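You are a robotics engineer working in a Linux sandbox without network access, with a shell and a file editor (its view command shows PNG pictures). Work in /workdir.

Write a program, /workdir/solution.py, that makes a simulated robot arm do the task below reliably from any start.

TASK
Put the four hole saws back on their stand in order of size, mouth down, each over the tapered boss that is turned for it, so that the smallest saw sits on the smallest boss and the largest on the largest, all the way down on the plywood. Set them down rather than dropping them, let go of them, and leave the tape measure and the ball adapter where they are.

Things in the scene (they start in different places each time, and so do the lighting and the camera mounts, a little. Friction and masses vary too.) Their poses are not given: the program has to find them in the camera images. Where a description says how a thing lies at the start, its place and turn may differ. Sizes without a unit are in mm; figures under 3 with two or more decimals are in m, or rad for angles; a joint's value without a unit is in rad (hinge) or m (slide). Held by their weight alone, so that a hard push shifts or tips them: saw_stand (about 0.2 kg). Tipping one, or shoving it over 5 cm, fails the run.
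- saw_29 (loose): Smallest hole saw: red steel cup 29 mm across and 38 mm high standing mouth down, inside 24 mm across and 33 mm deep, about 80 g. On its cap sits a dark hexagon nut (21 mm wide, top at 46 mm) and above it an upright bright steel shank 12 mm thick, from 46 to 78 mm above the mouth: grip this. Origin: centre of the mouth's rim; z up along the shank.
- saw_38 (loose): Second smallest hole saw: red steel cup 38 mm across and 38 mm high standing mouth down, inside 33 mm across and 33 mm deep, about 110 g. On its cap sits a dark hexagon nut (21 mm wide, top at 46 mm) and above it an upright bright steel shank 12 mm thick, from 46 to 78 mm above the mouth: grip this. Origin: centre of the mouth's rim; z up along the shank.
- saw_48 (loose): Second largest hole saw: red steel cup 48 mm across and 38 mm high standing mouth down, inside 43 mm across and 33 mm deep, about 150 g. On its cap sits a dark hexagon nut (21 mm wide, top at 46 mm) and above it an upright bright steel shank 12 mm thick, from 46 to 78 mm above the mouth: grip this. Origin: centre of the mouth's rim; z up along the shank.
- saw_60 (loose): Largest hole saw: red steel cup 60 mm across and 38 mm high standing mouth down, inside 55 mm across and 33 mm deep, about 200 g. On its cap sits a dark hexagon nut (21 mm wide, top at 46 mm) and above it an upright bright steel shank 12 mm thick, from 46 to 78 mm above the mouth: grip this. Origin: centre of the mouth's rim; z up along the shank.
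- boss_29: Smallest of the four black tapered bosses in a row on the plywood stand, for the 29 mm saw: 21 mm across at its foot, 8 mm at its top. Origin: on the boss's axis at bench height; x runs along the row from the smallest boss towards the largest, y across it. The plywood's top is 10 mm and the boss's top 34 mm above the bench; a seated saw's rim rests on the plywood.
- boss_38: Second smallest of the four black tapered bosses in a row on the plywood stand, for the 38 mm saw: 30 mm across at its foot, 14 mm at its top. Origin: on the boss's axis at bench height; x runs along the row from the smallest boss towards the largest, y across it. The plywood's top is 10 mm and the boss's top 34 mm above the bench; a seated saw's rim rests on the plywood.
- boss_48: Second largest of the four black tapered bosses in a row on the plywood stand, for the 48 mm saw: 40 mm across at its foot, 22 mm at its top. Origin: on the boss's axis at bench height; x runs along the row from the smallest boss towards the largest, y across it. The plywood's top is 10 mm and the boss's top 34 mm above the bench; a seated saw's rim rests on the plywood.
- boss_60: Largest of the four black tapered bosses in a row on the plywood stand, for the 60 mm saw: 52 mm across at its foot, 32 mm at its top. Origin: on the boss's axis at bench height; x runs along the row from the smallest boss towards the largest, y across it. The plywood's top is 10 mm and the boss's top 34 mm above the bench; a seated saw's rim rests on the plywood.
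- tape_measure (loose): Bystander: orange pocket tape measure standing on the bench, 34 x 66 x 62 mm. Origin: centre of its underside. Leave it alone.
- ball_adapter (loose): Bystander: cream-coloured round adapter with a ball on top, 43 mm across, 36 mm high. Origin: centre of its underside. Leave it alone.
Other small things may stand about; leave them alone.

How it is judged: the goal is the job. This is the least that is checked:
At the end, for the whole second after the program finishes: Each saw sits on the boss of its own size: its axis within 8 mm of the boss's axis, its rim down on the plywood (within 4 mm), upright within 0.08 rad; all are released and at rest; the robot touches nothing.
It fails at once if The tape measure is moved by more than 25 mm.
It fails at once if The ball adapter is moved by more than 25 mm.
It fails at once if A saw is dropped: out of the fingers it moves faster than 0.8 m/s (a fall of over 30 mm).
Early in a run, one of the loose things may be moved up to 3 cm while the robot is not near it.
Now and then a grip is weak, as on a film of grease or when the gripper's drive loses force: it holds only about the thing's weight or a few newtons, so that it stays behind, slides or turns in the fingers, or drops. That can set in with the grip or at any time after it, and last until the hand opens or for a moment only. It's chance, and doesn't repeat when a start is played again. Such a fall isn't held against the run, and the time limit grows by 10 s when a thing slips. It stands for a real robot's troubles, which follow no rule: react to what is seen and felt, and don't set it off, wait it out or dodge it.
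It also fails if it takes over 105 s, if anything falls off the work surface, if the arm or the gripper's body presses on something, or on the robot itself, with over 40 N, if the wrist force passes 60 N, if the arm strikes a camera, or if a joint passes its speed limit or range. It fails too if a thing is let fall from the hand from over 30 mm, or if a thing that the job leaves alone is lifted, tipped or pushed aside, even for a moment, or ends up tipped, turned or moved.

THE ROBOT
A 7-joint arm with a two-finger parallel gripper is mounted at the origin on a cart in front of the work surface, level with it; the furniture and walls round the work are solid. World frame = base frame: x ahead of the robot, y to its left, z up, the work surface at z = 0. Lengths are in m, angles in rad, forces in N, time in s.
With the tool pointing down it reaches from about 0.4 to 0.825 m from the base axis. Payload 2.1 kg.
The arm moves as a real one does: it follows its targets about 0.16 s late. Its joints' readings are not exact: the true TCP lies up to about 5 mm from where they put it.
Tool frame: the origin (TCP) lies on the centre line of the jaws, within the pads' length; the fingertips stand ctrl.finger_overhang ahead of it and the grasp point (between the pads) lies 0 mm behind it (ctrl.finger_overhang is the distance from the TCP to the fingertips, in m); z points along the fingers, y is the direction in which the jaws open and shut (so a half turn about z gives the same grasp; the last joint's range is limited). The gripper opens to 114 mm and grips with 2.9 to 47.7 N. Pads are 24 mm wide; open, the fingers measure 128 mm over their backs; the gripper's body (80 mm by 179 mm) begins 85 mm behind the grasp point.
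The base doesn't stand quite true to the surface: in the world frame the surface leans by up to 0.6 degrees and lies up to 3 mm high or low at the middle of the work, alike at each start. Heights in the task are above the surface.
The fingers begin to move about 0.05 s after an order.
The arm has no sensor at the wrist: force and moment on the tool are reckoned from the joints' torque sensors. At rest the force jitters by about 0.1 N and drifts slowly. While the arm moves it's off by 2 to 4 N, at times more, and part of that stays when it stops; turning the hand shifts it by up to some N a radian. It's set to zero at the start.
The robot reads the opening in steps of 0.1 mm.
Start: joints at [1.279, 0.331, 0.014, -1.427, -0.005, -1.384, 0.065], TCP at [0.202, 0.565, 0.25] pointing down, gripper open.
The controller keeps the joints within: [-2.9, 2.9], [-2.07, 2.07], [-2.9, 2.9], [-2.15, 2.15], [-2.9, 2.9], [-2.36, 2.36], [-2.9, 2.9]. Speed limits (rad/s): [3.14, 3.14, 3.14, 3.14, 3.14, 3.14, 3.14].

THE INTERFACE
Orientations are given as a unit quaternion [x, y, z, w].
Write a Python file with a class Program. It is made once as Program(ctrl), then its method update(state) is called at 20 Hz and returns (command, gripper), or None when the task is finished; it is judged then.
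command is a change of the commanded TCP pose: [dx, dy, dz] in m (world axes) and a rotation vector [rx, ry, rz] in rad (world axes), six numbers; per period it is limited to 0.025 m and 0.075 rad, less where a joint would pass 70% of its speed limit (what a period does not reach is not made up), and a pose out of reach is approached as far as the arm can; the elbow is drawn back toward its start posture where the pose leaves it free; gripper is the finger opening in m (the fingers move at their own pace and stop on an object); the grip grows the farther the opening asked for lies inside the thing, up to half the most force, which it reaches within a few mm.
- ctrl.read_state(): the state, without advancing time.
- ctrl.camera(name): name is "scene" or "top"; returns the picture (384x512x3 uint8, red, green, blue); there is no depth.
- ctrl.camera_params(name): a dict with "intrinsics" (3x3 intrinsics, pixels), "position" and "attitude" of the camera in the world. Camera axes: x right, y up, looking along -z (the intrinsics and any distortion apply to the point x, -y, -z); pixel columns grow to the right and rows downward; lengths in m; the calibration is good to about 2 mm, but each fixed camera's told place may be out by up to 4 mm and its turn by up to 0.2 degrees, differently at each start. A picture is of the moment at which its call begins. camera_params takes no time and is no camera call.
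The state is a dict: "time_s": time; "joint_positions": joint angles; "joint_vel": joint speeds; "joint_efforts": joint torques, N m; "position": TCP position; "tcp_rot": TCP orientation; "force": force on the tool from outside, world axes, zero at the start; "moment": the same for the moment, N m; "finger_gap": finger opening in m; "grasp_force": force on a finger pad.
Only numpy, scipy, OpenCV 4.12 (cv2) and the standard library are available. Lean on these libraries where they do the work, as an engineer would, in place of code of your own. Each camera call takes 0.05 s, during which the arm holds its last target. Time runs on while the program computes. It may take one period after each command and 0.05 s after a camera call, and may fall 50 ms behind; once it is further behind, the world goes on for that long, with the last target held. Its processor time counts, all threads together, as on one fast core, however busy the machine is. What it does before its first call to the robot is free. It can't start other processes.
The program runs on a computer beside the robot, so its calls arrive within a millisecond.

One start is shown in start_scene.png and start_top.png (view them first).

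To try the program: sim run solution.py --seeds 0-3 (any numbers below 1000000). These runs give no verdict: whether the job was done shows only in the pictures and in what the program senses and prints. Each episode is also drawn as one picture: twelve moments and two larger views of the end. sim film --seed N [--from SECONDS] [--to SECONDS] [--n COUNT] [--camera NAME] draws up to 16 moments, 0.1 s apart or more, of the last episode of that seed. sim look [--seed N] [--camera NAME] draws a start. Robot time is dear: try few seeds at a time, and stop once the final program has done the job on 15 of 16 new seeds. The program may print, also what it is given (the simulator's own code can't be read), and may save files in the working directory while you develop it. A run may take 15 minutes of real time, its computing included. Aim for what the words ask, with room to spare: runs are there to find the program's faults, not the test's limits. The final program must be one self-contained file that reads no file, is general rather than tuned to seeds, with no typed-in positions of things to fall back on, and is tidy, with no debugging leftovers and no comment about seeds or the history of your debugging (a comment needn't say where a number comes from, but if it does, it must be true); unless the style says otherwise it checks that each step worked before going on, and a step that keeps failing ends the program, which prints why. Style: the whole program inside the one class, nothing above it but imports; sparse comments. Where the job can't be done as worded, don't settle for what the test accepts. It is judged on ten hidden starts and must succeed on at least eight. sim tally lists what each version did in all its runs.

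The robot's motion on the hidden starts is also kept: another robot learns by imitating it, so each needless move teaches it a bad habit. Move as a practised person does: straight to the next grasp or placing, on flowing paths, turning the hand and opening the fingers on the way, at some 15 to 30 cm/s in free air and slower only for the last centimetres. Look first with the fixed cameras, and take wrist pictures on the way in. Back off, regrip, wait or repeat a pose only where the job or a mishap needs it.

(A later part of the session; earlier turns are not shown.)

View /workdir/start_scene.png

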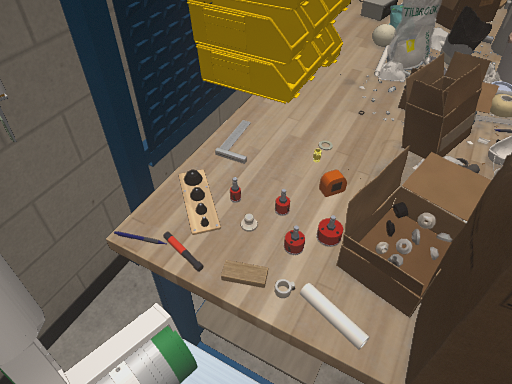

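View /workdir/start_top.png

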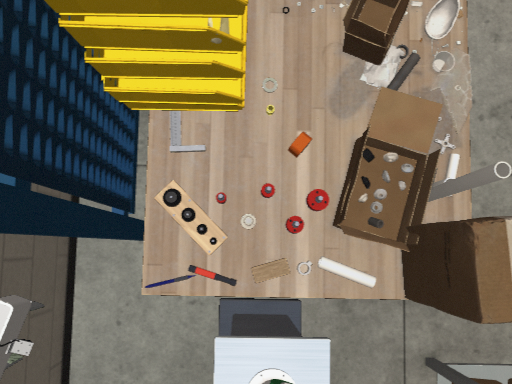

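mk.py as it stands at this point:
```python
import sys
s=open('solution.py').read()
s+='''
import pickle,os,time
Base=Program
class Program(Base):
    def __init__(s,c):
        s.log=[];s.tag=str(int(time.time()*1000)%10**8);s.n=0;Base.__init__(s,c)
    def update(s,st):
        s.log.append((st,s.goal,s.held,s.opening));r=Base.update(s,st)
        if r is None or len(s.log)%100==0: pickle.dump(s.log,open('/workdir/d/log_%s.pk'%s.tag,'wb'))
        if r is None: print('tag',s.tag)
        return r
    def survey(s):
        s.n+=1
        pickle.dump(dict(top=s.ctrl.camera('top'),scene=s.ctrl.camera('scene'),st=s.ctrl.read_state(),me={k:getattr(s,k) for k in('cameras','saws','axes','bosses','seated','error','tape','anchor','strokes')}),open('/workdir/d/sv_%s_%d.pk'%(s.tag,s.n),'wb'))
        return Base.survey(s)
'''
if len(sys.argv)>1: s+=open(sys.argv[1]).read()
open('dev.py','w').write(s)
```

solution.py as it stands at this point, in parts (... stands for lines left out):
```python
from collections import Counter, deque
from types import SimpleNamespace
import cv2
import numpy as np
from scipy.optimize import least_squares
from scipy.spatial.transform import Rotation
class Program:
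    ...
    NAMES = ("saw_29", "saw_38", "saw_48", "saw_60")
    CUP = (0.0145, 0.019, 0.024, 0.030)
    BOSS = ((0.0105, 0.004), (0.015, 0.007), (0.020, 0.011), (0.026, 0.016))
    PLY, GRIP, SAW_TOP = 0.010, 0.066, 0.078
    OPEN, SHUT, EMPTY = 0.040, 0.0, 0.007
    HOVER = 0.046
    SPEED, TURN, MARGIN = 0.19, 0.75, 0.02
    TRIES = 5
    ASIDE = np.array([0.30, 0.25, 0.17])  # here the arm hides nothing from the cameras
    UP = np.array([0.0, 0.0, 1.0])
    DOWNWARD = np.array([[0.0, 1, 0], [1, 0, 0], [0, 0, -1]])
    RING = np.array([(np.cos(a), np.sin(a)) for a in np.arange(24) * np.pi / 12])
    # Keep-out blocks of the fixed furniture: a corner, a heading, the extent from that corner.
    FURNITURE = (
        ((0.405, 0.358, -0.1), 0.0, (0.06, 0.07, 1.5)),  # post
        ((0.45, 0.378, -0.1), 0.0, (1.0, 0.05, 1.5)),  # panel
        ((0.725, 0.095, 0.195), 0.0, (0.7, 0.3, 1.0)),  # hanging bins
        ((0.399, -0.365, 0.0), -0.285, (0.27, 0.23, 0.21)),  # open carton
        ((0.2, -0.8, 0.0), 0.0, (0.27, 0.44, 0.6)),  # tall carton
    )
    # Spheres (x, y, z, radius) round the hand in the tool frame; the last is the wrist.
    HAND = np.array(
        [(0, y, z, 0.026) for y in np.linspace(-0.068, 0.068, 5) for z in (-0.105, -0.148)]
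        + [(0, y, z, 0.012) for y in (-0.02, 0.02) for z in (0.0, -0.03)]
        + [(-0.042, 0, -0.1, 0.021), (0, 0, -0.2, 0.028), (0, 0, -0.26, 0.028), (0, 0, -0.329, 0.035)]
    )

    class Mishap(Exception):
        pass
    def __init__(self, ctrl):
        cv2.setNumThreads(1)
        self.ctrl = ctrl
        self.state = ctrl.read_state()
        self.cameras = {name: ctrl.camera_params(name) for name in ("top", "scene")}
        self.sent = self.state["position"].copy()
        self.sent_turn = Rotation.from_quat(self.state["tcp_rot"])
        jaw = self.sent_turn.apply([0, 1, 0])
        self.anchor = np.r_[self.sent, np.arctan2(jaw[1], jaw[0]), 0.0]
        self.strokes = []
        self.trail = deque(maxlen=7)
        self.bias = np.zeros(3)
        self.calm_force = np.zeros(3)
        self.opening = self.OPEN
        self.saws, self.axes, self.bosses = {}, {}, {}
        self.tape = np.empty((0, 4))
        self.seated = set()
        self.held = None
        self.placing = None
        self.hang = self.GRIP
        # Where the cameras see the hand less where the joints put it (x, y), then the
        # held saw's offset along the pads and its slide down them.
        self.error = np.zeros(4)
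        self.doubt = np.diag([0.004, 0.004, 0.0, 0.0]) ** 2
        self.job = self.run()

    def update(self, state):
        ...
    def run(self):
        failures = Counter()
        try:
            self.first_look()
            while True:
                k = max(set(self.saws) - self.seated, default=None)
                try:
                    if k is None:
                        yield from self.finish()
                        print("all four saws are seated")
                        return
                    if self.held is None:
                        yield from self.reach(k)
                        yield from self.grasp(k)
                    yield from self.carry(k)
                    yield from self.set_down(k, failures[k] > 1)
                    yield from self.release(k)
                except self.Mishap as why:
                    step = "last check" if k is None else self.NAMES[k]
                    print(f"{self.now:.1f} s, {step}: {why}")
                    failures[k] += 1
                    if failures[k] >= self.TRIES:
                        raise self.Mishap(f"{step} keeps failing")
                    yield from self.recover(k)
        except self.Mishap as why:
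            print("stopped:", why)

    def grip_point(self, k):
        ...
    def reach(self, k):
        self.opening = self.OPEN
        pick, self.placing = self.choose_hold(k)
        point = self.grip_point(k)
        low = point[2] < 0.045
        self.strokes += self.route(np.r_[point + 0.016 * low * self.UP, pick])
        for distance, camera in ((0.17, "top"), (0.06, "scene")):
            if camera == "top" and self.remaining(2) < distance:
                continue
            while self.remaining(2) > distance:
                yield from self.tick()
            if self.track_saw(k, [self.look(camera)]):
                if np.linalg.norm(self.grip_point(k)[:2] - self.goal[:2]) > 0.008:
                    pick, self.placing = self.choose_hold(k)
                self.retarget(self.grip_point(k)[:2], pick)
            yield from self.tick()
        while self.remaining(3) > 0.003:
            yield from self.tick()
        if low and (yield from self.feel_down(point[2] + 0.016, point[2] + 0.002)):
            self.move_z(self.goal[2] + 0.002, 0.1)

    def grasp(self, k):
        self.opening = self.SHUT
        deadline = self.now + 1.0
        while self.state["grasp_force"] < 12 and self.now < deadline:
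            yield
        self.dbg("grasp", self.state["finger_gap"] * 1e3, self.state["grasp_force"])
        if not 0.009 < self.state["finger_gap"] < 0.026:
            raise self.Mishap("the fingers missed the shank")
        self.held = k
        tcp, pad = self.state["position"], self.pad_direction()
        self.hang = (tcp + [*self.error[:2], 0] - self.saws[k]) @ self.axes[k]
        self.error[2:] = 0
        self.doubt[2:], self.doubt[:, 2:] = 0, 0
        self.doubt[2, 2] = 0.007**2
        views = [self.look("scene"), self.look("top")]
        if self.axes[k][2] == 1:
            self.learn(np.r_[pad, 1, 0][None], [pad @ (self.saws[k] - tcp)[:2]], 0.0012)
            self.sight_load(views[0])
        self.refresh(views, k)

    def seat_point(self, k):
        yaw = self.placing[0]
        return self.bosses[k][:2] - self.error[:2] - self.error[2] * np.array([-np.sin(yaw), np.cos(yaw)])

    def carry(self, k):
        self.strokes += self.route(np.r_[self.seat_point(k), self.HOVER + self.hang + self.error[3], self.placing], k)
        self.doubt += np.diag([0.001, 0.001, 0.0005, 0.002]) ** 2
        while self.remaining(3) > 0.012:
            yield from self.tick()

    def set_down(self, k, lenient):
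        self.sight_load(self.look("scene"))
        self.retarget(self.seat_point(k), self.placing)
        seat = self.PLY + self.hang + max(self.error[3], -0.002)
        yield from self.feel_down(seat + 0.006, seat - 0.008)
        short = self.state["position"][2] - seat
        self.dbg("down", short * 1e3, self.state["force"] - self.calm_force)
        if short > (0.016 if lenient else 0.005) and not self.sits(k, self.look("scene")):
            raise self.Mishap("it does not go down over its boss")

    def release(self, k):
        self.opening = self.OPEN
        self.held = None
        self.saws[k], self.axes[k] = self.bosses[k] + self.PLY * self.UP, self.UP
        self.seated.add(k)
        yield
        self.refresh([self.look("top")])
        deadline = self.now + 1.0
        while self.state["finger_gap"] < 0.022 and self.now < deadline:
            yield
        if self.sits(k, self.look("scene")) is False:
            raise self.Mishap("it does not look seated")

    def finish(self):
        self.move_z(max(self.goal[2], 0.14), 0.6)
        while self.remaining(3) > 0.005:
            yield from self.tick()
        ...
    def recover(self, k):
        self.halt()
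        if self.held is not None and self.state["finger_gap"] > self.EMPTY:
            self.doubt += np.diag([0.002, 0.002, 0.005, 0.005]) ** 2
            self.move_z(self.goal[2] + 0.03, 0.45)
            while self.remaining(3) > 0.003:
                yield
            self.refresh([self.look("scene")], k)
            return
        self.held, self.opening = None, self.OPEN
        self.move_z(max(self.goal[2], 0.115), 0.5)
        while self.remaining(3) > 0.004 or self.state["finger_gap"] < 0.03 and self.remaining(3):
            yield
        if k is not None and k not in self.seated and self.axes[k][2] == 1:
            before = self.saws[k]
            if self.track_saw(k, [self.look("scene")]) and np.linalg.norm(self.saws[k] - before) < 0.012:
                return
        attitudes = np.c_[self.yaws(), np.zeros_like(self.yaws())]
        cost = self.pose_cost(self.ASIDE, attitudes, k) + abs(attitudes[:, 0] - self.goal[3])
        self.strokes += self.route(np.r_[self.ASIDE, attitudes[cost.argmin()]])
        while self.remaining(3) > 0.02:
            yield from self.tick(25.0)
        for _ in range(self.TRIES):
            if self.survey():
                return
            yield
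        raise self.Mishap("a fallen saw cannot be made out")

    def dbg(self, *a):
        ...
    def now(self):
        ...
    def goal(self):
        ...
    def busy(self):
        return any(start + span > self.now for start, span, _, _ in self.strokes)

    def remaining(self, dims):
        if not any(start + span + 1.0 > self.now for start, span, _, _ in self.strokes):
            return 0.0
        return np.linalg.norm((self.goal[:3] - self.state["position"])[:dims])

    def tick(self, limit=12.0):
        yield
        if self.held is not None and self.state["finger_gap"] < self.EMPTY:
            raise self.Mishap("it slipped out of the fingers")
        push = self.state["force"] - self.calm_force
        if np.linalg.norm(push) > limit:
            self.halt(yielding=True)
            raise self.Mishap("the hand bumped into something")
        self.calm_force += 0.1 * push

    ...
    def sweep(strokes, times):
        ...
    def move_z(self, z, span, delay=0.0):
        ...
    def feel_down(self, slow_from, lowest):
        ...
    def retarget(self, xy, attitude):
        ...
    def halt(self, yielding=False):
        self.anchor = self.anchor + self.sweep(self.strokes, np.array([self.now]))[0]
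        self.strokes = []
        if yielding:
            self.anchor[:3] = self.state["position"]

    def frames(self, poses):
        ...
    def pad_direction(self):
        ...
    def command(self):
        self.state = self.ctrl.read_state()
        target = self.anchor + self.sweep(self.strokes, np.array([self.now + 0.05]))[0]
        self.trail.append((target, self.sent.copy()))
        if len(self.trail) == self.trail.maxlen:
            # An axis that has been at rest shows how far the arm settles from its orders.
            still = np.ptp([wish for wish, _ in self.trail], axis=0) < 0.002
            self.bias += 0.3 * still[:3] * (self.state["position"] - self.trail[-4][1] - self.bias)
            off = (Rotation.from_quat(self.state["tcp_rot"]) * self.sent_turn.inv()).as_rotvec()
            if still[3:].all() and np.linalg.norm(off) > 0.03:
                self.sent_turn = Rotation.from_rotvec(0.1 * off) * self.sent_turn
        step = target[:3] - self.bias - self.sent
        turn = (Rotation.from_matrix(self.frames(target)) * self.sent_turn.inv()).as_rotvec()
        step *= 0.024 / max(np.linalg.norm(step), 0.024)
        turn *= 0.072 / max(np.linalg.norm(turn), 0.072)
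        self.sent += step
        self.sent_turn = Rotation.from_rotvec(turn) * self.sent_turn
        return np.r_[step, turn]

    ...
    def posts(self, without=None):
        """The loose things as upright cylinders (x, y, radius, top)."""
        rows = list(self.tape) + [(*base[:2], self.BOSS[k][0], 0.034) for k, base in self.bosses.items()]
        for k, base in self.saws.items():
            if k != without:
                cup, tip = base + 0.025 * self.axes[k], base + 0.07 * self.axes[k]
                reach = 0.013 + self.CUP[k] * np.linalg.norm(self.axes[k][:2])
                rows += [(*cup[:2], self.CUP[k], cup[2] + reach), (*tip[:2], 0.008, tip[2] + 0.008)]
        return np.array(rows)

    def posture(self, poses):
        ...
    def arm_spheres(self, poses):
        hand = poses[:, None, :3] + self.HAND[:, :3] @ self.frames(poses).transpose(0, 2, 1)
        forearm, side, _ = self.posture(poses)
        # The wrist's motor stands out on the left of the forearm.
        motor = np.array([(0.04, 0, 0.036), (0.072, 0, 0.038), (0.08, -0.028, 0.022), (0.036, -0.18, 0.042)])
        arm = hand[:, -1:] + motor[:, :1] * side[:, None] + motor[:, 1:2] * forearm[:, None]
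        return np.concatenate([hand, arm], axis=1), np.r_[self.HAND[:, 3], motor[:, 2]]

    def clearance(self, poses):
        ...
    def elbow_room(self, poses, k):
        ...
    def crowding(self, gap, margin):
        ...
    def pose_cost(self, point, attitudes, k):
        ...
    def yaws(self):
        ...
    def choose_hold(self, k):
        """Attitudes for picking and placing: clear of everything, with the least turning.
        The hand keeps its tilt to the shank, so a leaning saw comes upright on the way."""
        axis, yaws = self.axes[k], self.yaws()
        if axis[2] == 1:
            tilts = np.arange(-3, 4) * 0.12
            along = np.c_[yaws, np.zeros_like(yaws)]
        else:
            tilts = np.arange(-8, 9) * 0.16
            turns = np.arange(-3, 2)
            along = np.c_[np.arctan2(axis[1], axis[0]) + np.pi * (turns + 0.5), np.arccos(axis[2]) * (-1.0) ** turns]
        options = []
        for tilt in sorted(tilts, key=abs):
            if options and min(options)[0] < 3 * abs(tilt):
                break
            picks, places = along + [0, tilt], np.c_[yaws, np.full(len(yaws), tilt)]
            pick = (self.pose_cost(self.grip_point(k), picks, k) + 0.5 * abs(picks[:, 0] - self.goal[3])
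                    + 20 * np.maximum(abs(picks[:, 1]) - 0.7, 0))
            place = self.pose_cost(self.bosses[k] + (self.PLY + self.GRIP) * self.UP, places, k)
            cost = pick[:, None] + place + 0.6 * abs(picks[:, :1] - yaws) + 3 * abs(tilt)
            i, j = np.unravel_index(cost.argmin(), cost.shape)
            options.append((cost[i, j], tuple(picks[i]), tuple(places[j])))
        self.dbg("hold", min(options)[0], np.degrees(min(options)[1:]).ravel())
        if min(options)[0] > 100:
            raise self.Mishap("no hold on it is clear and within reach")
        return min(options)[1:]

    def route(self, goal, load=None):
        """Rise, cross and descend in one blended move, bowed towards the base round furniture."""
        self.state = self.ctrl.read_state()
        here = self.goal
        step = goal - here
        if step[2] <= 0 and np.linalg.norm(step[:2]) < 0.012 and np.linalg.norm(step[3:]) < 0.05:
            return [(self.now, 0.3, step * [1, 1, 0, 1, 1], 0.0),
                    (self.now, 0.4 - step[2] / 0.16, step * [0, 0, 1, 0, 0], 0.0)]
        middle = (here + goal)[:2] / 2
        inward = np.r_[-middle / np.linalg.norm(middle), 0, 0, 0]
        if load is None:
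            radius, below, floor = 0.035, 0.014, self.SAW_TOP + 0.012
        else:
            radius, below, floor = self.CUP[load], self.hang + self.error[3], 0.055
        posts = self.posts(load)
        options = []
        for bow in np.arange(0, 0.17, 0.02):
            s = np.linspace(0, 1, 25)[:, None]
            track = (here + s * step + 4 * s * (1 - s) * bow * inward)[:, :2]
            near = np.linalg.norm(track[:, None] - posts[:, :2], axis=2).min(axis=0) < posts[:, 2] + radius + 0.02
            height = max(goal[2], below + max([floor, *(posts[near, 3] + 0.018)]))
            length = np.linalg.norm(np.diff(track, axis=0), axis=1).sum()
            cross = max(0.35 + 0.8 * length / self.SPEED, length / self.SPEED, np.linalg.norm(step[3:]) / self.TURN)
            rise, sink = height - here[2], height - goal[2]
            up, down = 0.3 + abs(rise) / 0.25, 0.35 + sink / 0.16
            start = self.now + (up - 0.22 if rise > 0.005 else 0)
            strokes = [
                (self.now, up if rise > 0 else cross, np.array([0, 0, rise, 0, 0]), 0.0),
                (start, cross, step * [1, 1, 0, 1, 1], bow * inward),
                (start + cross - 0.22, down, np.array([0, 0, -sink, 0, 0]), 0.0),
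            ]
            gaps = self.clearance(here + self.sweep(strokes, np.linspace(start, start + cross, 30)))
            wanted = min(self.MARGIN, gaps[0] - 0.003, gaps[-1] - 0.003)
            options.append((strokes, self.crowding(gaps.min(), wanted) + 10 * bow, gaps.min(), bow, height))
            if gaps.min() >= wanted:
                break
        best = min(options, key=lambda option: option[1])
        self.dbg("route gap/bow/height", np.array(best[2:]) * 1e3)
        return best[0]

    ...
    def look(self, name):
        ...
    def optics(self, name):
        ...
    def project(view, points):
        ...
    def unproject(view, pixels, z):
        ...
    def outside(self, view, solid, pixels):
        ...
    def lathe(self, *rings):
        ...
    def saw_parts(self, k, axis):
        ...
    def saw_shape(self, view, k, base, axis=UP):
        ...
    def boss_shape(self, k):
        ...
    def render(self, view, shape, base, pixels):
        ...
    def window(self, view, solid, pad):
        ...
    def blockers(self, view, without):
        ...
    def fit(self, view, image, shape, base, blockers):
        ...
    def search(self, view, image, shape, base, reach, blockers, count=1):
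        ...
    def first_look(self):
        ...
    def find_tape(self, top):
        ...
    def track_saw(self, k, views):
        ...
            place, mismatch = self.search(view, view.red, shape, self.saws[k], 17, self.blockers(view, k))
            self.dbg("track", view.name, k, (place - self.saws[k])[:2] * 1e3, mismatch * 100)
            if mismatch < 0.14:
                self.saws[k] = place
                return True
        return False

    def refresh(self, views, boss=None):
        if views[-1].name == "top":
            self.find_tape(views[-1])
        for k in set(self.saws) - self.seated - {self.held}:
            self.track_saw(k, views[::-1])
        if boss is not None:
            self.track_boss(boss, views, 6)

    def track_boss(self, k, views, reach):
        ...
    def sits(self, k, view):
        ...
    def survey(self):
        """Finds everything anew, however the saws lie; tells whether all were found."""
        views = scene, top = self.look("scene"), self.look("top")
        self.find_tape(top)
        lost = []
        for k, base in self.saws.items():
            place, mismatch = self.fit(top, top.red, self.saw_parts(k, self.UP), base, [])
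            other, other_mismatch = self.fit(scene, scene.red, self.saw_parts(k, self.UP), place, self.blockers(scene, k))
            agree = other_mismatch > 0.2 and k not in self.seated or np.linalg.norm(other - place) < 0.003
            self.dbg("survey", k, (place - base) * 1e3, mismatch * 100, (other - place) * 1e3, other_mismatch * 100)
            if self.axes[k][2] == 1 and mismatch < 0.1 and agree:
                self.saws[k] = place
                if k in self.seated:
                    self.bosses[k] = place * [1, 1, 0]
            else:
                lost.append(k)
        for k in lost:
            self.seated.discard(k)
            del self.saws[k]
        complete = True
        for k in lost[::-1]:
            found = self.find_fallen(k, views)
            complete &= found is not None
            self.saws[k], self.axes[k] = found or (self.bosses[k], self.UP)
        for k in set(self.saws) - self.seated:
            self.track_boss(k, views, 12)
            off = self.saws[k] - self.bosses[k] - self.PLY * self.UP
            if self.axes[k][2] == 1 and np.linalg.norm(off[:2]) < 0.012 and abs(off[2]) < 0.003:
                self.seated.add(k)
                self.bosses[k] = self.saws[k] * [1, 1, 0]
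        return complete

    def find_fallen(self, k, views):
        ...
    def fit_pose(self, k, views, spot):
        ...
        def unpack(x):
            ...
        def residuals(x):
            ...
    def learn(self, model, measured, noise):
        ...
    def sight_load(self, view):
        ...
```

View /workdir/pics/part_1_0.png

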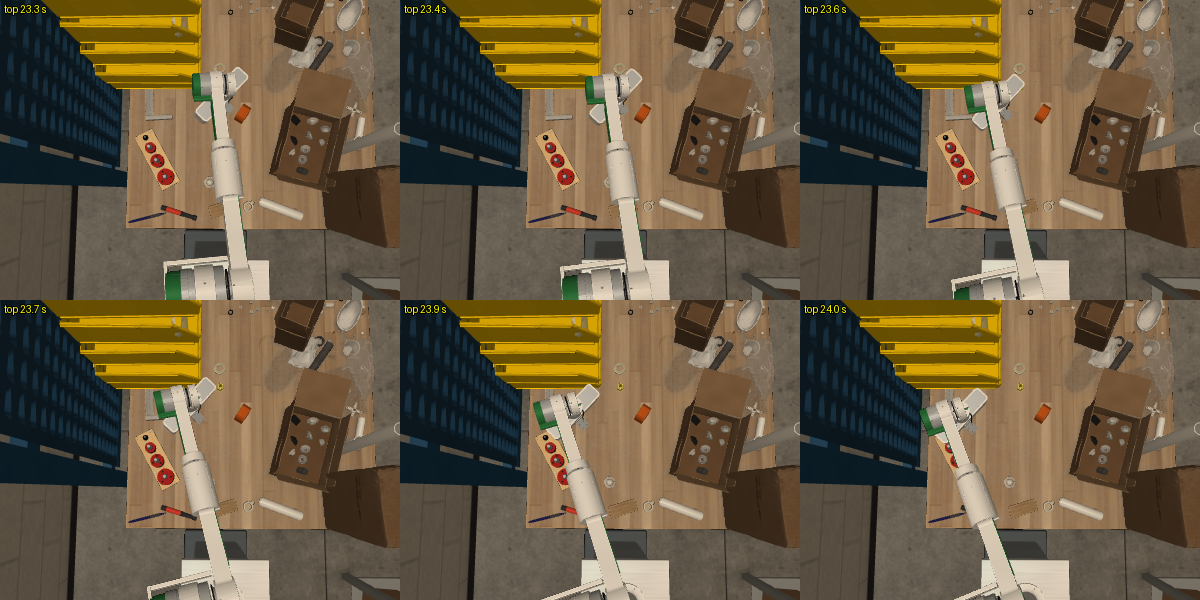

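```bash
cd /workdir; cat > ed.py <<'E'
s=open('solution.py').read()
def between(a,b,new):
    global s
    i=s.index(a); j=s.index(b,i); s=s[:i]+new+s[j:]
def rep(a,b):
    global s
    assert s.count(a)==1,(a,s.count(a)); s=s.replace(a,b)
def save(): open('solution.py','w').write(s)
E
python3 - <<'E'
exec(open('ed.py').read())
rep("((0.725, 0.095, 0.195)","((0.72, 0.09, 0.19)")
rep("(0, y, z, 0.026) for y in np.linspace(-0.068, 0.068, 5)","(0, y, z, 0.026) for y in np.linspace(-0.07, 0.07, 5)")
rep("hand = poses[:, None, :3] + self.HAND","hand = poses[:, None, :3] + [*self.error[:2], 0] + self.HAND")
between("            start = self.now + (up","        best = min(options",'''            start = self.now + (0.55 * up if rise > 0.005 else 0)
            strokes = [
                (self.now, up if rise > 0 else cross, np.array([0, 0, rise, 0, 0]), 0.0),
                (start, cross, step * [1, 1, 0, 1, 1], bow * inward),
                (start + cross - 0.42 * down, down, np.array([0, 0, -sink, 0, 0]), 0.0),
            ]
            poses = here + self.sweep(strokes, np.linspace(start, start + cross, 40))
            gaps = self.clearance(poses)
            # The margin may shrink to what the two ends offer, but only near them.
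            wanted = np.minimum(self.MARGIN + 0.004, np.min(
                [gaps[end] - 0.003 + 0.15 * np.linalg.norm(poses[:, :2] - poses[end, :2], axis=1) for end in (0, -1)], axis=0))
            crowding = self.crowding(gaps, wanted).max()
            options.append((strokes, crowding + 10 * bow, gaps.min(), bow, height))
            if crowding == 0:
                break
''')
between("        for distance, camera in","        if low and",'''        looks = [(0.17, "top"), (0.06, "scene")] if self.remaining(2) > 0.27 else [(0.06, "scene")]
        for distance, camera in looks:
            while self.remaining(2) > distance:
                yield from self.tick()
            view = yield from self.glance(camera)
            if self.track_saw(k, [view]):
                if np.linalg.norm(self.grip_point(k)[:2] - self.goal[:2]) > 0.008:
                    pick, self.placing = self.choose_hold(k)
                self.retarget(self.grip_point(k)[:2], pick)
        while self.remaining(3) > 0.007 or self.remaining(2) > 0.004:
            yield from self.tick()
''')
rep("        self.refresh(views, k)\n","        self.refresh(views)\n        self.picked_at = self.goal\n")
rep("        self.placing = None\n","        self.picked_at = self.placing = None\n")
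between("    def carry(","    def release(",'''    def carry(self, k):
        self.placing = self.choose_placing(k)
        self.strokes += self.route(np.r_[self.seat_point(k), self.HOVER + self.hang + self.error[3], self.placing], k)
        self.doubt += np.diag([0.001, 0.001, 0.0005, 0.002]) ** 2
        while self.remaining(3) > 0.012:
            yield from self.tick()
            if self.weak_at_pick():
                raise self.Mishap("the grip is weak")

    def weak_at_pick(self):
        return self.state["grasp_force"] < 8 and np.linalg.norm(self.state["position"] - self.picked_at[:3]) < 0.012

    def set_down(self, k, lenient):
        view = self.look("scene")
        self.sight_load(view)
        self.track_stand([view])
        step = np.linalg.norm(self.seat_point(k) - self.goal[:2])
        self.retarget(self.seat_point(k), self.placing)
        while step > 0.006 and self.remaining(2) > 0.004:
            yield from self.tick()
        seat = self.PLY + self.hang + max(self.error[3], 0)
        yield from self.feel_down(seat + 0.006, seat - 0.008)
        short = self.state["position"][2] - seat
        self.dbg("down", short * 1e3, self.state["force"] - self.calm_force)
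        if short > (0.02 if lenient else 0.005) and not self.sits(k, self.look("scene")):
            raise self.Mishap("it does not go down over its boss")

''')
rep("failures[k] > 1)","failures[k] > 0)")
between("        if self.held is not None and self.state[\"finger_gap\"] > self.EMPTY:","        self.held, self.opening = None",'''        holding = self.held is not None and self.state["finger_gap"] > self.EMPTY
        if holding and self.weak_at_pick():
            self.strokes.append((self.now, 0.2, self.picked_at - self.goal, 0.0))
            while self.busy:
                yield
            self.held, self.opening = None, self.OPEN
            return
        if holding:
            self.doubt += np.diag([0.002, 0.002, 0.005, 0.005]) ** 2
            self.move_z(self.goal[2] + 0.03, 0.45)
            while self.remaining(3) > 0.003:
                yield
            return
''')
rep('''        while self.remaining(3) > 0.007 or self.remaining(2) > 0.004:
            yield from self.tick()
''','''        while self.remaining(3) > 0.007 or self.remaining(2) > 0.004 or self.still_opening():
            yield from self.tick()
''')
rep('''self.remaining(3) > 0.004 or self.state["finger_gap"] < 0.03 and self.remaining(3):''','''self.remaining(3) > 0.004 or self.still_opening():''')
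rep('''    def tick(self''','''    def still_opening(self):
        return self.state["finger_gap"] < 0.03 and self.remaining(3) > 0

    def glance(self, camera):
        """A picture on the move; the target runs a little ahead to bridge the hold."""
        self.lead = 0.075
        yield from self.tick()
        return self.look(camera)

    def tick(self''')
rep("np.array([self.now + 0.05]))[0]\n","np.array([self.now + self.lead]))[0]\n        self.lead = 0.05\n")
rep("        self.strokes = []\n        self.trail","        self.strokes = []\n        self.lead = 0.05\n        self.trail")
rep("    def route(",'''    def choose_placing(self, k):
        """Chooses the placing yaw afresh, as the stand may have moved since the hold was chosen."""
        places = np.c_[self.yaws(), np.full_like(self.yaws(), self.placing[1])]
        return places[(self.seat_cost(k, places) + 0.6 * abs(places[:, 0] - self.goal[3])).argmin()]

    def route(''')
rep("    def yaws(",'''    def seat_cost(self, k, attitudes):
        return self.pose_cost(self.bosses[k] + [*-self.error[:2], self.PLY + self.GRIP], attitudes, k)

    def yaws(''')
rep("self.pose_cost(self.bosses[k] + (self.PLY + self.GRIP) * self.UP, places, k)","self.seat_cost(k, places)")
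between("    def refresh(","    def sits(",'''    def refresh(self, views):
        self.find_tape(views[-1])
        for k in set(self.saws) - self.seated - {self.held}:
            self.track_saw(k, views[::-1])
        self.track_stand(views)

    def track_stand(self, views):
        """Moves all bosses and seated saws together, as the free bosses in sight have moved."""
        before, after = [], []
        for view in views:
            blockers = self.blockers(view, None)
            if self.held is not None:
                blockers.append(self.saw_parts(self.held, self.UP)[0] + view.tcp + [*self.error[:2], -self.hang])
            for k in set(self.bosses) - self.seated:
                place, mismatch = self.search(view, view.black, self.boss_shape(k), self.bosses[k], 16, blockers)
                if mismatch < 0.08:
                    before.append(complex(*self.bosses[k][:2]))
                    after.append(complex(*place[:2]))
        if not before:
            return
        before, after = np.array(before), np.array(after)
        turn = 1.0
        if abs(before - before.mean()).max() > 0.02:
            turn = np.exp(1j * np.angle(np.vdot(before - before.mean(), after - after.mean())))
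        misfit = abs((before - before.mean()) * turn + after.mean() - after).max()
        self.dbg("stand", len(before), (after - before).mean() * 1e3, np.degrees(np.angle(turn)), misfit * 1e3)
        if misfit > 0.003:
            return
        for k, base in self.bosses.items():
            moved = (complex(*base[:2]) - before.mean()) * turn + after.mean()
            self.bosses[k] = np.array([moved.real, moved.imag, 0.0])
            if k in self.seated:
                self.saws[k] = self.bosses[k] + self.PLY * self.UP

''')
rep("            self.track_boss(k, views, 12)\n","")
rep("        lost = []\n        for k, base in self.saws.items():","        self.track_stand(views)\n        lost = []\n        for k, base in self.saws.items():")
save()
m=open('mk.py').read().replace("if r is None: print('tag',s.tag)","""if r is None:
            jv=np.array([l[0]['joint_vel'] for l in s.log]);j=abs(np.diff(jv,2,axis=0)).max(1);print('tag',s.tag,'jolt',j.max().round(2),'at',round(s.log[j.argmax()+1][0]['time_s'],2),'weak',[(round(l[0]['time_s'],2),round(l[0]['grasp_force'],1)) for l in s.log if l[2] is not None and l[0]['grasp_force']<15][:12])""")
open('mk.py','w').write(m)
E
python3 mk.py; sim run dev.py --seeds 4-7 > o.txt; sim run dev.py --seeds 0,12 >> o.txt;  grep -v -e first -e "track" -e grasp o.txt
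```

```text
seed 4: ran (34.93 s, 0.07 s of it while the program computed)
  peaks (forces smoothed over 0.04 s; joint_speed as a share of its limit): {'wrist_N': 29.34, 'joint_speed': 0.33}
  printed:
    0.05 shift [ 0.2 -3.4  0. ] 8
    0.05 hold 0.4 [-65.4   0.  -65.4   0. ]
    0.17 route gap/bow/height [ 23.6  80.  110. ]
    4.47 load [ 0.8 -0.9] 3.4 err [ 0.6 -1.   0.5  0. ] bias [ 2.2 -1.1  1.2]
    4.47 stand 6 (-0.5+0j) 0.1 0.5
    4.53 route gap/bow/height [ 29.8   0.  122. ]
    4.7 s, saw_60: the grip is weak
    4.88 hold 0.0 [-65.4   0.  -65.4   0. ]
    4.88 route gap/bow/height [ 29.7   0.  110. ]
    5.8 s, saw_60: the fingers missed the shank
    6.58 route gap/bow/height [ 29.4   0.  170. ]
    8.88 stand 8 (0.1+0j) 0.1 0.6
    8.88 survey 3 [-0.2 -0.3  0. ] 1.1 [0.2 0.3 0. ] 3.3
    8.88 survey 2 [-0. -0.  0.] 1.2 [ 0.3 -0.6  0. ] 4.5
    8.88 survey 1 [-0.  0.  0.] 0.9 [ 0.3 -0.1  0. ] 4.7
    8.88 survey 0 [ 0. -0.  0.] 2.6 [ 1.1 -0.7  0. ] 6.1
    8.88 hold 0.0 [-65.4   0.  -65.4   0. ]
    8.93 route gap/bow/height [ 37.7   0.  110. ]
    11.57 load [ 0.2 -0.1] 2.7 err [ 0.8 -1.1  0.4  0. ] bias [ 3.5 -1.   3.6]
    11.57 stand 6 (-0.1-0j) -0.1 0.5
    11.62 route gap/bow/height [ 37.1   0.  120.4]
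    13.07 load [0.3 1.5] 3.7 err [ 0.6 -0.3  0.5 -0.7] bias [ 0.  -0.7  5. ]
    13.07 stand 3 (0.1+0.4j) 0.2 0.6
    13.93 down 0.2 [ 1.  -0.2  7. ]
    13.97 stand 2 (0.6-0.6j) -0.3 0.0
    14.12 sits 3 [0.1 0.6] 3.6
    14.12 hold 0.1 [-53.9   0.  -53.9   0. ]
    14.18 route gap/bow/height [ 21.   0. 120.]
    16.57 load [ 1.3 -0.6] 3.9 err [ 2.3  0.1 -0.9  0. ] bias [ 3.6 -2.1  3.8]
    16.57 stand 6 (-0.5+0j) 0.1 0.6
    16.62 route gap/bow/height [ 26.    0.  170.4]
    18.88 load [1.6 2.2] 4.8 err [ 2.1  0.7 -0.2 -1.6] bias [ 3.1 -1.9  3.9]
    18.88 stand 2 (0.5+0.9j) 0.0 0.2
    19.77 down 0.7 [-2.5 -0.1  8.3]
    19.98 sits 2 [ 0.1 -0.6] 4.0
    19.98 hold 0.0 [-53.9   0.  -53.9   0. ]
    20.02 route gap/bow/height [ 69.2   0.  120. ]
    22.07 load [ 0.7 -0.2] 4.6 err [2.3 0.6 0.1 0. ] bias [ 3.5 -2.3  3.5]
    22.07 stand 3 (-0.3-0.9j) 0.4 0.6
    22.12 route gap/bow/height [ 38.5   0.  171.3]
    24.07 load [0.8 1.3] 4.8 err [ 2.3  1.   0.3 -0.9] bias [ 3.9 -1.9  3. ]
    25.02 down 0.4 [-1.   0.2  6.6]
    25.23 sits 1 [ 1.2 -0.8] 2.4
    25.23 hold 2.6 [-157.    13.8  -65.4   13.8]
    25.27 route gap/bow/height [ 19.   0. 120.]
    28.77 load [-2.2 -1.1] 10.7 err [ 0.4 -0.4 -0.   0. ] bias [ 3.2 -2.5  3.7]
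    28.77 stand 1 (0.5-0.1j) 0.0 0.0
    28.82 route gap/bow/height [ 17.6   0.  170.4]
    31.73 load [0.  0.1] 5.6 err [ 0.3 -0.3 -0.  -0. ] bias [ 3.1 -1.1  3.9]
    32.62 down 0.7 [-1.1  0.5  5.7]
    32.83 sits 0 [0. 0.] inf
    33.58 sits 3 [-1.6  1.6] 3.8
    33.58 sits 2 [-1.3  1.1] 4.3
    33.58 sits 1 [-0.3 -0.4] 4.6
    33.58 sits 0 [-0.  -0.8] 10.5
    all four saws are seated
    tag 15653338 jolt 0.77 at 6.08 weak [(4.62, 8.3), (4.67, 6.7), (4.72, 6.5), (4.78, 6.5), (4.83, 6.5), (4.88, 6.5)]
seed 5: ran (26.32 s, 0.07 s of it while the program computed)
  peaks (forces smoothed over 0.04 s; joint_speed as a share of its limit): {'wrist_N': 9.83, 'joint_speed': 0.32}
  printed:
    0.05 shift [-0.3  1.2  0. ] 8
    0.05 hold 0.3 [-53.9   0.  -53.9   0. ]
    0.17 route gap/bow/height [ 36.3  60.  110. ]
    4.82 load [ 3.1 -3. ] 2.6 err [ 2.4 -3.3  0.1  0. ] bias [ 2.4 -1.   1.6]
    4.82 stand 8 (-0.3+0.1j) 0.0 0.5
    4.87 route gap/bow/height [ 25.9   0.  121.8]
    6.02 load [0.7 0.9] 3.0 err [ 2.4 -2.9  0.2 -0.6] bias [ 2.4 -2.5  3.7]
    6.02 stand 4 (-0.1+0.2j) 0.3 0.5
    6.97 down 0.3 [-1.5  0.9  5.6]
    7.02 stand 2 (0.8-0.1j) -0.3 0.0
    7.17 sits 3 [1.1 0.4] 2.9
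    7.17 hold 0.0 [-53.9   0.  -53.9   0. ]
    7.22 route gap/bow/height [ 25.6   0.  120. ]
    9.57 load [ 0.6 -0.1] 3.3 err [ 2.6 -3.   0.2  0. ] bias [ 3.1 -2.8  3.8]
    9.57 stand 6 (-0.4+0j) -0.0 0.5
    9.62 route gap/bow/height [ 52.9   0.  160.4]
    11.67 load [0.7 1.1] 3.3 err [ 2.6 -2.6  0.3 -0.7] bias [ 3.4 -1.9  3.2]
    11.67 stand 3 (-0.1+0.2j) 0.4 0.1
    12.62 down 0.3 [-0.5 -0.7  6.1]
    12.67 stand 1 (0.7-0.2j) 0.0 0.0
    12.82 sits 2 [0.6 0.5] 3.5
    12.82 hold 0.1 [-42.5   0.  -42.5   0. ]
    12.87 route gap/bow/height [ 25.2   0.  120. ]
    15.42 load [ 1.2 -1.2] 3.9 err [ 4.5 -1.8 -2.6  0. ] bias [ 3.  -1.   4.1]
    15.42 stand 4 (-0.4+0.1j) -0.2 0.4
    15.47 route gap/bow/height [ 29.2   0.  169.6]
    17.97 load [0.8 1.8] 4.7 err [ 4.2 -1.4 -2.  -1. ] bias [ 3.6 -2.2  4. ]
    17.97 stand 2 (-0.1+0.2j) 0.9 0.1
    18.87 down 0.8 [-1.3 -0.8  6.8]
    19.07 sits 1 [1.  0.5] 5.2
    19.07 hold 0.2 [-19.5   0.  -19.5   0. ]
    19.12 route gap/bow/height [ 58.4   0.  120. ]
    21.17 load [ 0.6 -0. ] 4.5 err [ 4.9 -0.8  0.8  0. ] bias [ 3.1 -2.4  3.6]
    21.17 stand 2 (0.4-0j) 0.0 0.4
    21.22 route gap/bow/height [ 21.5   0.  170.3]
    23.07 load [0.4 1.6] 6.3 err [ 4.5 -0.5  1.3 -0.8] bias [ 4.3 -1.6  3.7]
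    23.07 stand 1 (-0.3-0j) 0.0 0.0
    24.02 down 0.3 [-1.5 -0.2  6.8]
    24.22 sits 0 [0.8 1.3] 8.4
    24.97 sits 3 [-1.4 -1.8] 3.1
    24.97 sits 2 [-0.6 -0.7] 4.1
    24.97 sits 1 [0.3 0.2] 4.6
    24.97 sits 0 [0.6 1.1] 7.3
    all four saws are seated
    tag 15653638 jolt 0.62 at 3.07 weak []
seed 6: ran (27.1 s, 0.05 s of it while the program computed)
  peaks (forces smoothed over 0.04 s; joint_speed as a share of its limit): {'wrist_N': 7.88, 'joint_speed': 0.21}
  printed:
    0.05 shift [5.4 6.1 0. ] 7
    0.05 hold 0.2 [-42.5   0.  -42.5   0. ]
    0.15 route gap/bow/height [ 35.6  20.  110. ]
    4.80 load [ 4.9 -2.9] 3.9 err [ 4.1 -3.6  0.3  0. ] bias [ 2.5 -1.8  1.6]
    4.80 stand 8 (0.1+0.1j) 0.0 0.5
    4.85 route gap/bow/height [ 18.9   0.  162.6]
    6.90 load [2.3 2.4] 3.4 err [ 4.2 -2.7  0.7 -2. ] bias [ 3.5 -2.4  4.2]
    6.90 stand 4 (0.2+0.2j) 0.2 0.4
    7.80 down 0.5 [-1.1 -0.1  4.2]
    8.00 sits 3 [2.2 0.7] 4.0
    8.00 hold 0.7 [-42.5 -13.8 -42.5 -13.8]
    8.05 route gap/bow/height [ 18.6  20.  120. ]
    10.70 load unseen 51.5
    10.70 stand 6 (-0.2-0j) -0.1 0.4
    10.75 route gap/bow/height [ 21.5  20.  145.1]
    13.10 load [1.3 1.4] 5.5 err [ 4.4 -2.3  0.7 -1. ] bias [ 3.7 -2.1  3.8]
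    13.10 stand 3 (0.2+0.2j) 0.4 0.5
    14.00 down 1.1 [-0.1  0.7  4.9]
    14.05 stand 2 (-0.2+0j) -0.5 0.1
    14.20 sits 2 [1.9 1.5] 5.3
    14.20 hold 0.7 [-42.5  13.8 -42.5  13.8]
    14.25 route gap/bow/height [ 27.3  20.  120. ]
    16.45 load [ 1.3 -0.9] 6.6 err [ 4.9 -2.7 -0.2  0. ] bias [ 3.1 -0.8  3.8]
    16.45 stand 4 (-0-0.1j) -0.1 0.1
    16.50 route gap/bow/height [ 25.2   0.  171. ]
    18.65 load [0.1 0.7] 3.8 err [ 4.8 -2.4 -0.1 -0.3] bias [ 2.7 -2.4  4.3]
    18.65 stand 2 (0.1+0.2j) 0.3 0.2
    19.70 down -3.5 [-0.  -1.2  4.8]
    19.90 sits 1 [1.4 1.2] 6.1
    19.90 hold 0.2 [-53.9   0.  -53.9   0. ]
    19.95 route gap/bow/height [ 67.2   0.  120. ]
    22.25 load [1.1 0.2] 9.4 err [ 4.6 -2.9  1.3  0. ] bias [ 2.8 -2.5  3.3]
    22.25 stand 2 (-0.1-0j) 0.0 0.1
    22.30 route gap/bow/height [ 46.6   0.  131.2]
    24.10 load [-3.8  0.1] 7.1 err [ 3.8 -1.4  0.1  1.9] bias [ 3.1 -2.3  3.7]
    24.80 down 4.8 [-1.5 -0.2  5.7]
    25.00 sits 0 [1.6 1.3] 6.3
    25.75 sits 3 [1.7 0.2] 4.0
    25.75 sits 2 [1.3 0.8] 5.5
    25.75 sits 1 [0.6 0.6] 5.7
    25.75 sits 0 [1.3 1.2] 6.2
    all four saws are seated
    tag 15653352 jolt 0.58 at 17.5 weak [(16.6, 13.0), (16.65, 12.6), (16.7, 12.5), (16.75, 12.5), (16.8, 12.5), (16.85, 12.5), (16.9, 12.5), (16.95, 12.5), (17.0, 12.5), (17.05, 12.5), (17.1, 12.5), (17.15, 12.5)]
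seed 7: ran (26.02 s, 0.07 s of it while the program computed)
  peaks (forces smoothed over 0.04 s; joint_speed as a share of its limit): {'wrist_N': 8.85, 'joint_speed': 0.57}
  printed:
    0.05 shift [1.6 0.7 0. ] 8
    0.05 hold 0.0 [-19.5   0.  -19.5   0. ]
    0.17 route gap/bow/height [ 37.6  40.  110. ]
    2.83 hold 0.0 [-19.5   0.  -19.5   0. ]
    4.67 load [ 3.2 -0.1] 3.1 err [ 2.8 -0.9  0.3  0. ] bias [ 2.6 -1.8  1.7]
    4.67 stand 8 0.1j -0.2 0.4
    4.72 route gap/bow/height [ 84.    0.  121.8]
    6.03 load [1.8 1.5] 3.1 err [ 3.1 -0.5  0.6 -1.5] bias [ 2.3 -2.1  4.5]
    6.03 stand 4 (0.2+0.1j) 0.0 0.3
    6.88 down 0.6 [-0.3 -0.1  4. ]
    6.92 stand 1 (-0.4-0.2j) 0.0 0.0
    7.08 sits 3 [2.1 0.9] 3.5
    7.08 hold 0.4 [-65.4   0.  -65.4   0. ]
    7.12 route gap/bow/height [ 29.   0. 120.]
    9.28 load [ 1.8 -2.3] 3.2 err [ 2.2 -3.7  3.1  0. ] bias [ 3.  -2.8  3.9]
    9.28 stand 5 (0.2+0.1j) -0.1 0.4
    9.32 route gap/bow/height [ 31.4   0.  130.3]
    10.88 load [0.7 1.5] 4.3 err [ 2.2 -2.9  3.  -0.9] bias [ 1.3 -2.1  4.9]
    10.88 stand 3 (0.3+0.2j) 0.2 0.3
    11.72 down 0.3 [-0.6 -0.9  3.8]
    11.93 sits 2 [1.6 0.7] 4.1
    11.93 hold 0.2 [-42.5   0.  -42.5   0. ]
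    11.97 route gap/bow/height [ 26.5   0.  120. ]
    14.62 load [ 1.1 -0. ] 3.9 err [ 2.8 -2.9 -0.3  0. ] bias [ 2.9 -1.4  4. ]
    14.62 stand 4 (-0.2-0.2j) -0.1 0.4
    14.68 route gap/bow/height [ 24.7   0.  169.9]
    17.27 load [2.7 3.4] 5.2 err [ 2.9 -2.2  0.2 -2.7] bias [ 2.6 -2.2  3.9]
    17.27 stand 2 (0.3+0.2j) 0.1 0.3
    18.12 down 1.0 [-0.8  0.2  4.1]
    18.32 sits 1 [2.6 1.4] 5.0
    18.32 hold 0.9 [3.4 6.9 3.4 6.9]
    18.38 route gap/bow/height [ 25.6   0.  120. ]
    20.62 load [0.6 0.2] 7.2 err [ 3.4 -1.9  0.   0. ] bias [ 3.5 -2.   4. ]
    20.62 stand 2 (0.9-0.1j) 0.0 0.1
    20.68 route gap/bow/height [ 18.6   0.  170.1]
    22.82 load [2.2 2.1] 4.0 err [ 3.9 -1.4  0.1 -1.9] bias [ 3.5 -2.3  2.9]
    23.77 down 0.3 [ 1.2 -0.1  6.3]
    23.98 sits 0 [1.9 1.6] 6.3
    24.68 sits 3 [-0.4  0.2] 3.3
    24.68 sits 2 [0.5 0.6] 5.5
    24.68 sits 1 [1.3 0.9] 4.5
    24.68 sits 0 [1.8 1.4] 5.4
    all four saws are seated
    tag 15653500 jolt 0.76 at 19.77 weak []
seed 4 drawn, picture: /workdir/pics/film_26_4.png
seed 5 drawn, picture: /workdir/pics/film_26_5.png
seed 6 drawn, picture: /workdir/pics/film_26_6.png
seed 7 drawn, picture: /workdir/pics/film_26_7.png
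4 run
seed 0: ran (27.31 s, 0.06 s of it while the program computed)
  peaks (forces smoothed over 0.04 s; joint_speed as a share of its limit): {'wrist_N': 11.6, 'joint_speed': 0.25}
  printed:
    0.05 shift [-3.2 -0.1  0. ] 8
    0.05 hold 0.0 [-19.5   0.  -19.5   0. ]
    0.16 route gap/bow/height [ 36.1  40.  110. ]
    4.36 load [ 5.2 -1.1] 3.6 err [ 4.8 -1.7  0.1  0. ] bias [ 2.4 -1.3  2.1]
    4.36 stand 7 (9.6+13.2j) -0.1 0.3
    4.41 route gap/bow/height [ 39.4   0.  122.2]
    5.96 load [2.6 3.2] 6.6 err [ 5.2 -0.9  0.5 -2.6] bias [ 1.3 -2.1  4.1]
    5.96 stand 1 (0.6+0.6j) 0.0 0.0
    6.86 down 0.6 [-3.1 -0.   8.2]
    6.91 stand 2 (-0.3-0.3j) -0.1 0.3
    7.06 sits 3 [2.4 2.4] 6.7
    7.06 hold 0.4 [-19.5   6.9 -19.5   6.9]
    7.11 route gap/bow/height [ 39.5   0.  120. ]
    9.51 load [0.4 0.6] 5.8 err [ 5.3 -0.9  0.3  0. ] bias [ 3.2 -2.5  3.9]
    9.51 stand 4 (-0.1+0j) -0.1 0.5
    9.56 route gap/bow/height [ 41.9   0.  170.6]
    11.86 load [3.4 3. ] 5.7 err [ 5.9 -0.4  0.6 -2.8] bias [ 3.6 -2.9  2.6]
    11.86 stand 1 (1+1.1j) 0.0 0.0
    12.81 down 0.4 [-1.3 -0.1  6.5]
    12.86 stand 1 (-0.8-0.9j) 0.0 0.0
    13.01 sits 2 [1.5 0.9] 7.7
    13.01 hold 0.4 [-19.5   6.9 -19.5   6.9]
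    13.06 route gap/bow/height [ 42.4   0.  120. ]
    15.56 load [0.7 0.4] 5.8 err [ 6.2 -0.4 -0.2  0. ] bias [ 3.5 -1.4  4.1]
    15.56 stand 3 (0.4+0j) -0.1 0.4
    15.61 route gap/bow/height [ 33.7   0.  170. ]
    17.91 load [3.6 3.9] 6.3 err [ 6.6  0.3  0.3 -3.2] bias [ 3.4 -2.1  4.1]
    18.81 down 0.5 [-2.  -0.3  6.4]
    19.01 sits 1 [0. 0.] inf
    19.01 hold 0.8 [-31.   13.8 -31.   13.8]
    19.06 route gap/bow/height [ 34.4  40.  120. ]
    21.71 load [ 1.5 -0.1] 9.7 err [ 6.8 -0.8  2.9  0. ] bias [ 3.4 -0.9  3.7]
    21.71 stand 1 (-0.4-0j) 0.0 0.0
    21.76 route gap/bow/height [ 29.8  40.  170.9]
    24.11 load [3.7 4.5] 7.8 err [ 7.   0.3  3.3 -3.4] bias [ 3.1 -1.8  4.2]
    25.01 down 0.5 [-1.5 -2.   6.1]
    25.21 sits 0 [0. 0.] inf
    25.96 sits 3 [2.5 1.6] 6.0
    25.96 sits 2 [1.  0.2] 8.1
    25.96 sits 1 [0. 0.] inf
    25.96 sits 0 [0. 0.] inf
    all four saws are seated
    tag 15765336 jolt 0.49 at 22.46 weak []
seed 12: ran (35.1 s, 0.05 s of it while the program computed)
  peaks (forces smoothed over 0.04 s; joint_speed as a share of its limit): {'wrist_N': 10.15, 'joint_speed': 0.36}
  printed:
    0.05 shift [-1.9 -5.   0. ] 5
    0.05 hold 0.6 [-42.5  -6.9 -42.5  -6.9]
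    0.15 route gap/bow/height [ 18.3  60.  110. ]
    5.55 load unseen 54.6
    5.55 stand 7 (-0.1+0j) 0.1 0.6
    5.60 route gap/bow/height [ 21.8   0.  161.8]
    8.05 load [4.9 0.6] 12.7 err [ 2.4 -1.2  0.5 -2.1] bias [ 3.1 -2.5  4.7]
    8.05 stand 4 (0.1+0.1j) 0.3 0.7
    8.90 down 1.1 [-1.6  1.1  6.5]
    9.10 sits 3 [2.6 1.2] 3.6
    9.10 hold 1.3 [-42.5 -13.8 -42.5 -13.8]
    9.15 route gap/bow/height [ 15.5   0.  120. ]
    11.80 load unseen 43.8
    11.80 stand 6 (0.3-0.1j) 0.1 0.5
    11.85 route gap/bow/height [ 21.2   0.  171.1]
    14.50 load unseen 25.2
    14.50 stand 3 0.1j 0.4 0.4
    15.40 down 1.3 [0.3 1.1 5. ]
    15.60 sits 2 [3.5 2.6] 10.9
    15.60 hold 0.5 [-31.    6.9 -31.    6.9]
    15.65 route gap/bow/height [ 18.8   0.  120. ]
    18.15 load [ 1.1 -0. ] 3.7 err [ 3.3 -1.  -0.1  0. ] bias [ 3.  -2.1  3.8]
    18.15 stand 4 (2.1+1.2j) -0.6 0.4
    18.20 route gap/bow/height [ 20.5   0.  170.4]
    20.65 load [13.2 10.9] 13.1 err [  3.6  -1.    0.3 -16.8] bias [ 3.6 -2.2  2.9]
    20.65 stand 2 (-0+0.1j) 0.6 0.4
    21.60 down 0.5 [-2.  -1.2  7.3]
    21.80 sits 1 [2.  1.9] 28.6
    21.8 s, saw_38: it does not look seated
    22.40 route gap/bow/height [ 34.9   0.  170. ]
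    23.95 stand 2 (0.3-0.2j) 0.0 0.4
    23.95 survey 3 [-0.5  0.4  0. ] 1.8 [0.6 0.6 0. ] 3.3
    23.95 survey 2 [0.  0.6 0. ] 3.3 [0.  0.4 0. ] 9.5
    23.95 survey 1 [-0.1  0.3  0. ] 3.4 [ 0.1 -0.2  0. ] 24.4
    23.95 survey 0 [0. 0. 0.] 3.4 [1.4 1.3 0. ] 21.4
    23.95 hold 0.7 [-31.   13.8 -31.   13.8]
    24.00 route gap/bow/height [ 93.8   0.  120. ]
    26.90 load unseen 19.5
    26.90 stand 2 -0j 0.0 0.3
    26.95 route gap/bow/height [ 24.4   0.  171.3]
    29.40 load [4.1 4.7] 7.6 err [ 4.2 -0.2  0.9 -3.4] bias [ 2.4 -2.4  4.4]
    29.40 stand 1 (-0.2-0.1j) 0.0 0.0
    30.25 down 0.7 [-1.7 -0.3  3.8]
    30.45 sits 0 [4.9 2.3] 38.1
    30.4 s, saw_29: it does not look seated
    31.10 route gap/bow/height [ 25.6   0.  170. ]
    32.70 survey 3 [0.2 0.1 0. ] 1.7 [0.5 0.6 0. ] 3.2
    32.70 survey 2 [0.2 0.1 0. ] 3.5 [0.  0.4 0. ] 9.8
    32.70 survey 1 [0.2 0.1 0. ] 3.2 [0.  0.1 0. ] 23.4
    32.70 survey 0 [1.3 0.8 0. ] 5.4 [ 0.7 -0.   0. ] 33.1
    32.75 sits 3 [0.5 0.6] 3.3
    32.75 sits 2 [0.  0.4] 9.6
    32.75 sits 1 [0.  0.1] 23.5
    32.75 sits 0 [ 0.7 -0. ] 32.7
    32.8 s, last check: a saw is off its boss
    32.95 survey 3 [-0. -0.  0.] 1.7 [0.5 0.6 0. ] 3.2
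    32.95 survey 2 [-0. -0.  0.] 3.4 [0.1 0.4 0. ] 9.6
    32.95 survey 1 [0. 0. 0.] 3.3 [0.  0.1 0. ] 23.7
    32.95 survey 0 [-0.  0.  0.] 5.6 [ 0.7 -0.   0. ] 33.7
    33.00 sits 3 [0.5 0.6] 3.2
    33.00 sits 2 [0.  0.4] 9.6
    33.00 sits 1 [0.  0.1] 23.6
    33.00 sits 0 [ 0.6 -0. ] 32.5
    33.0 s, last check: a saw is off its boss
    33.20 survey 3 [ 0. -0.  0.] 1.7 [0.5 0.6 0. ] 3.2
    33.20 survey 2 [0. 0. 0.] 3.4 [0.  0.4 0. ] 9.6
    33.20 survey 1 [0. 0. 0.] 3.3 [0.  0.1 0. ] 23.7
    33.20 survey 0 [-0.  0.  0.] 5.6 [ 0.7 -0.1  0. ] 32.6
    33.25 sits 3 [0.5 0.6] 3.3
    33.25 sits 2 [0.  0.4] 9.5
    33.25 sits 1 [-0.   0.1] 23.5
    33.25 sits 0 [ 0.7 -0.1] 33.0
    33.2 s, last check: a saw is off its boss
    33.45 survey 3 [-0.  0.  0.] 1.7 [0.6 0.6 0. ] 3.2
    33.45 survey 2 [-0.  0.  0.] 3.4 [0.  0.4 0. ] 9.6
    33.45 survey 1 [0. 0. 0.] 3.4 [0.  0.1 0. ] 23.4
    33.45 survey 0 [-0. -0.  0.] 5.4 [ 0.7 -0.   0. ] 32.9
    33.50 sits 3 [0.5 0.6] 3.4
    33.50 sits 2 [0.1 0.4] 9.7
    33.50 sits 1 [-0.   0.1] 23.4
    33.50 sits 0 [ 0.7 -0. ] 32.8
    33.5 s, last check: a saw is off its boss
    33.70 survey 3 [-0.  0.  0.] 1.7 [0.6 0.6 0. ] 3.3
    33.70 survey 2 [-0. -0.  0.] 3.4 [0.  0.4 0. ] 9.6
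    33.70 survey 1 [-0. -0.  0.] 3.3 [0.  0.1 0. ] 23.4
    33.70 survey 0 [ 0. -0.  0.] 5.1 [ 0.7 -0.   0. ] 33.1
    33.75 sits 3 [0.5 0.6] 3.3
    33.75 sits 2 [0.  0.4] 9.7
    33.75 sits 1 [0.  0.1] 23.9
    33.75 sits 0 [ 0.7 -0. ] 33.3
    33.8 s, last check: a saw is off its boss
    stopped: last check keeps failing
    tag 15765635 jolt 0.68 at 25.55 weak []
seed 0 drawn, picture: /workdir/pics/film_28_0.png
seed 12 drawn, picture: /workdir/pics/film_28_12.png
2 run
```

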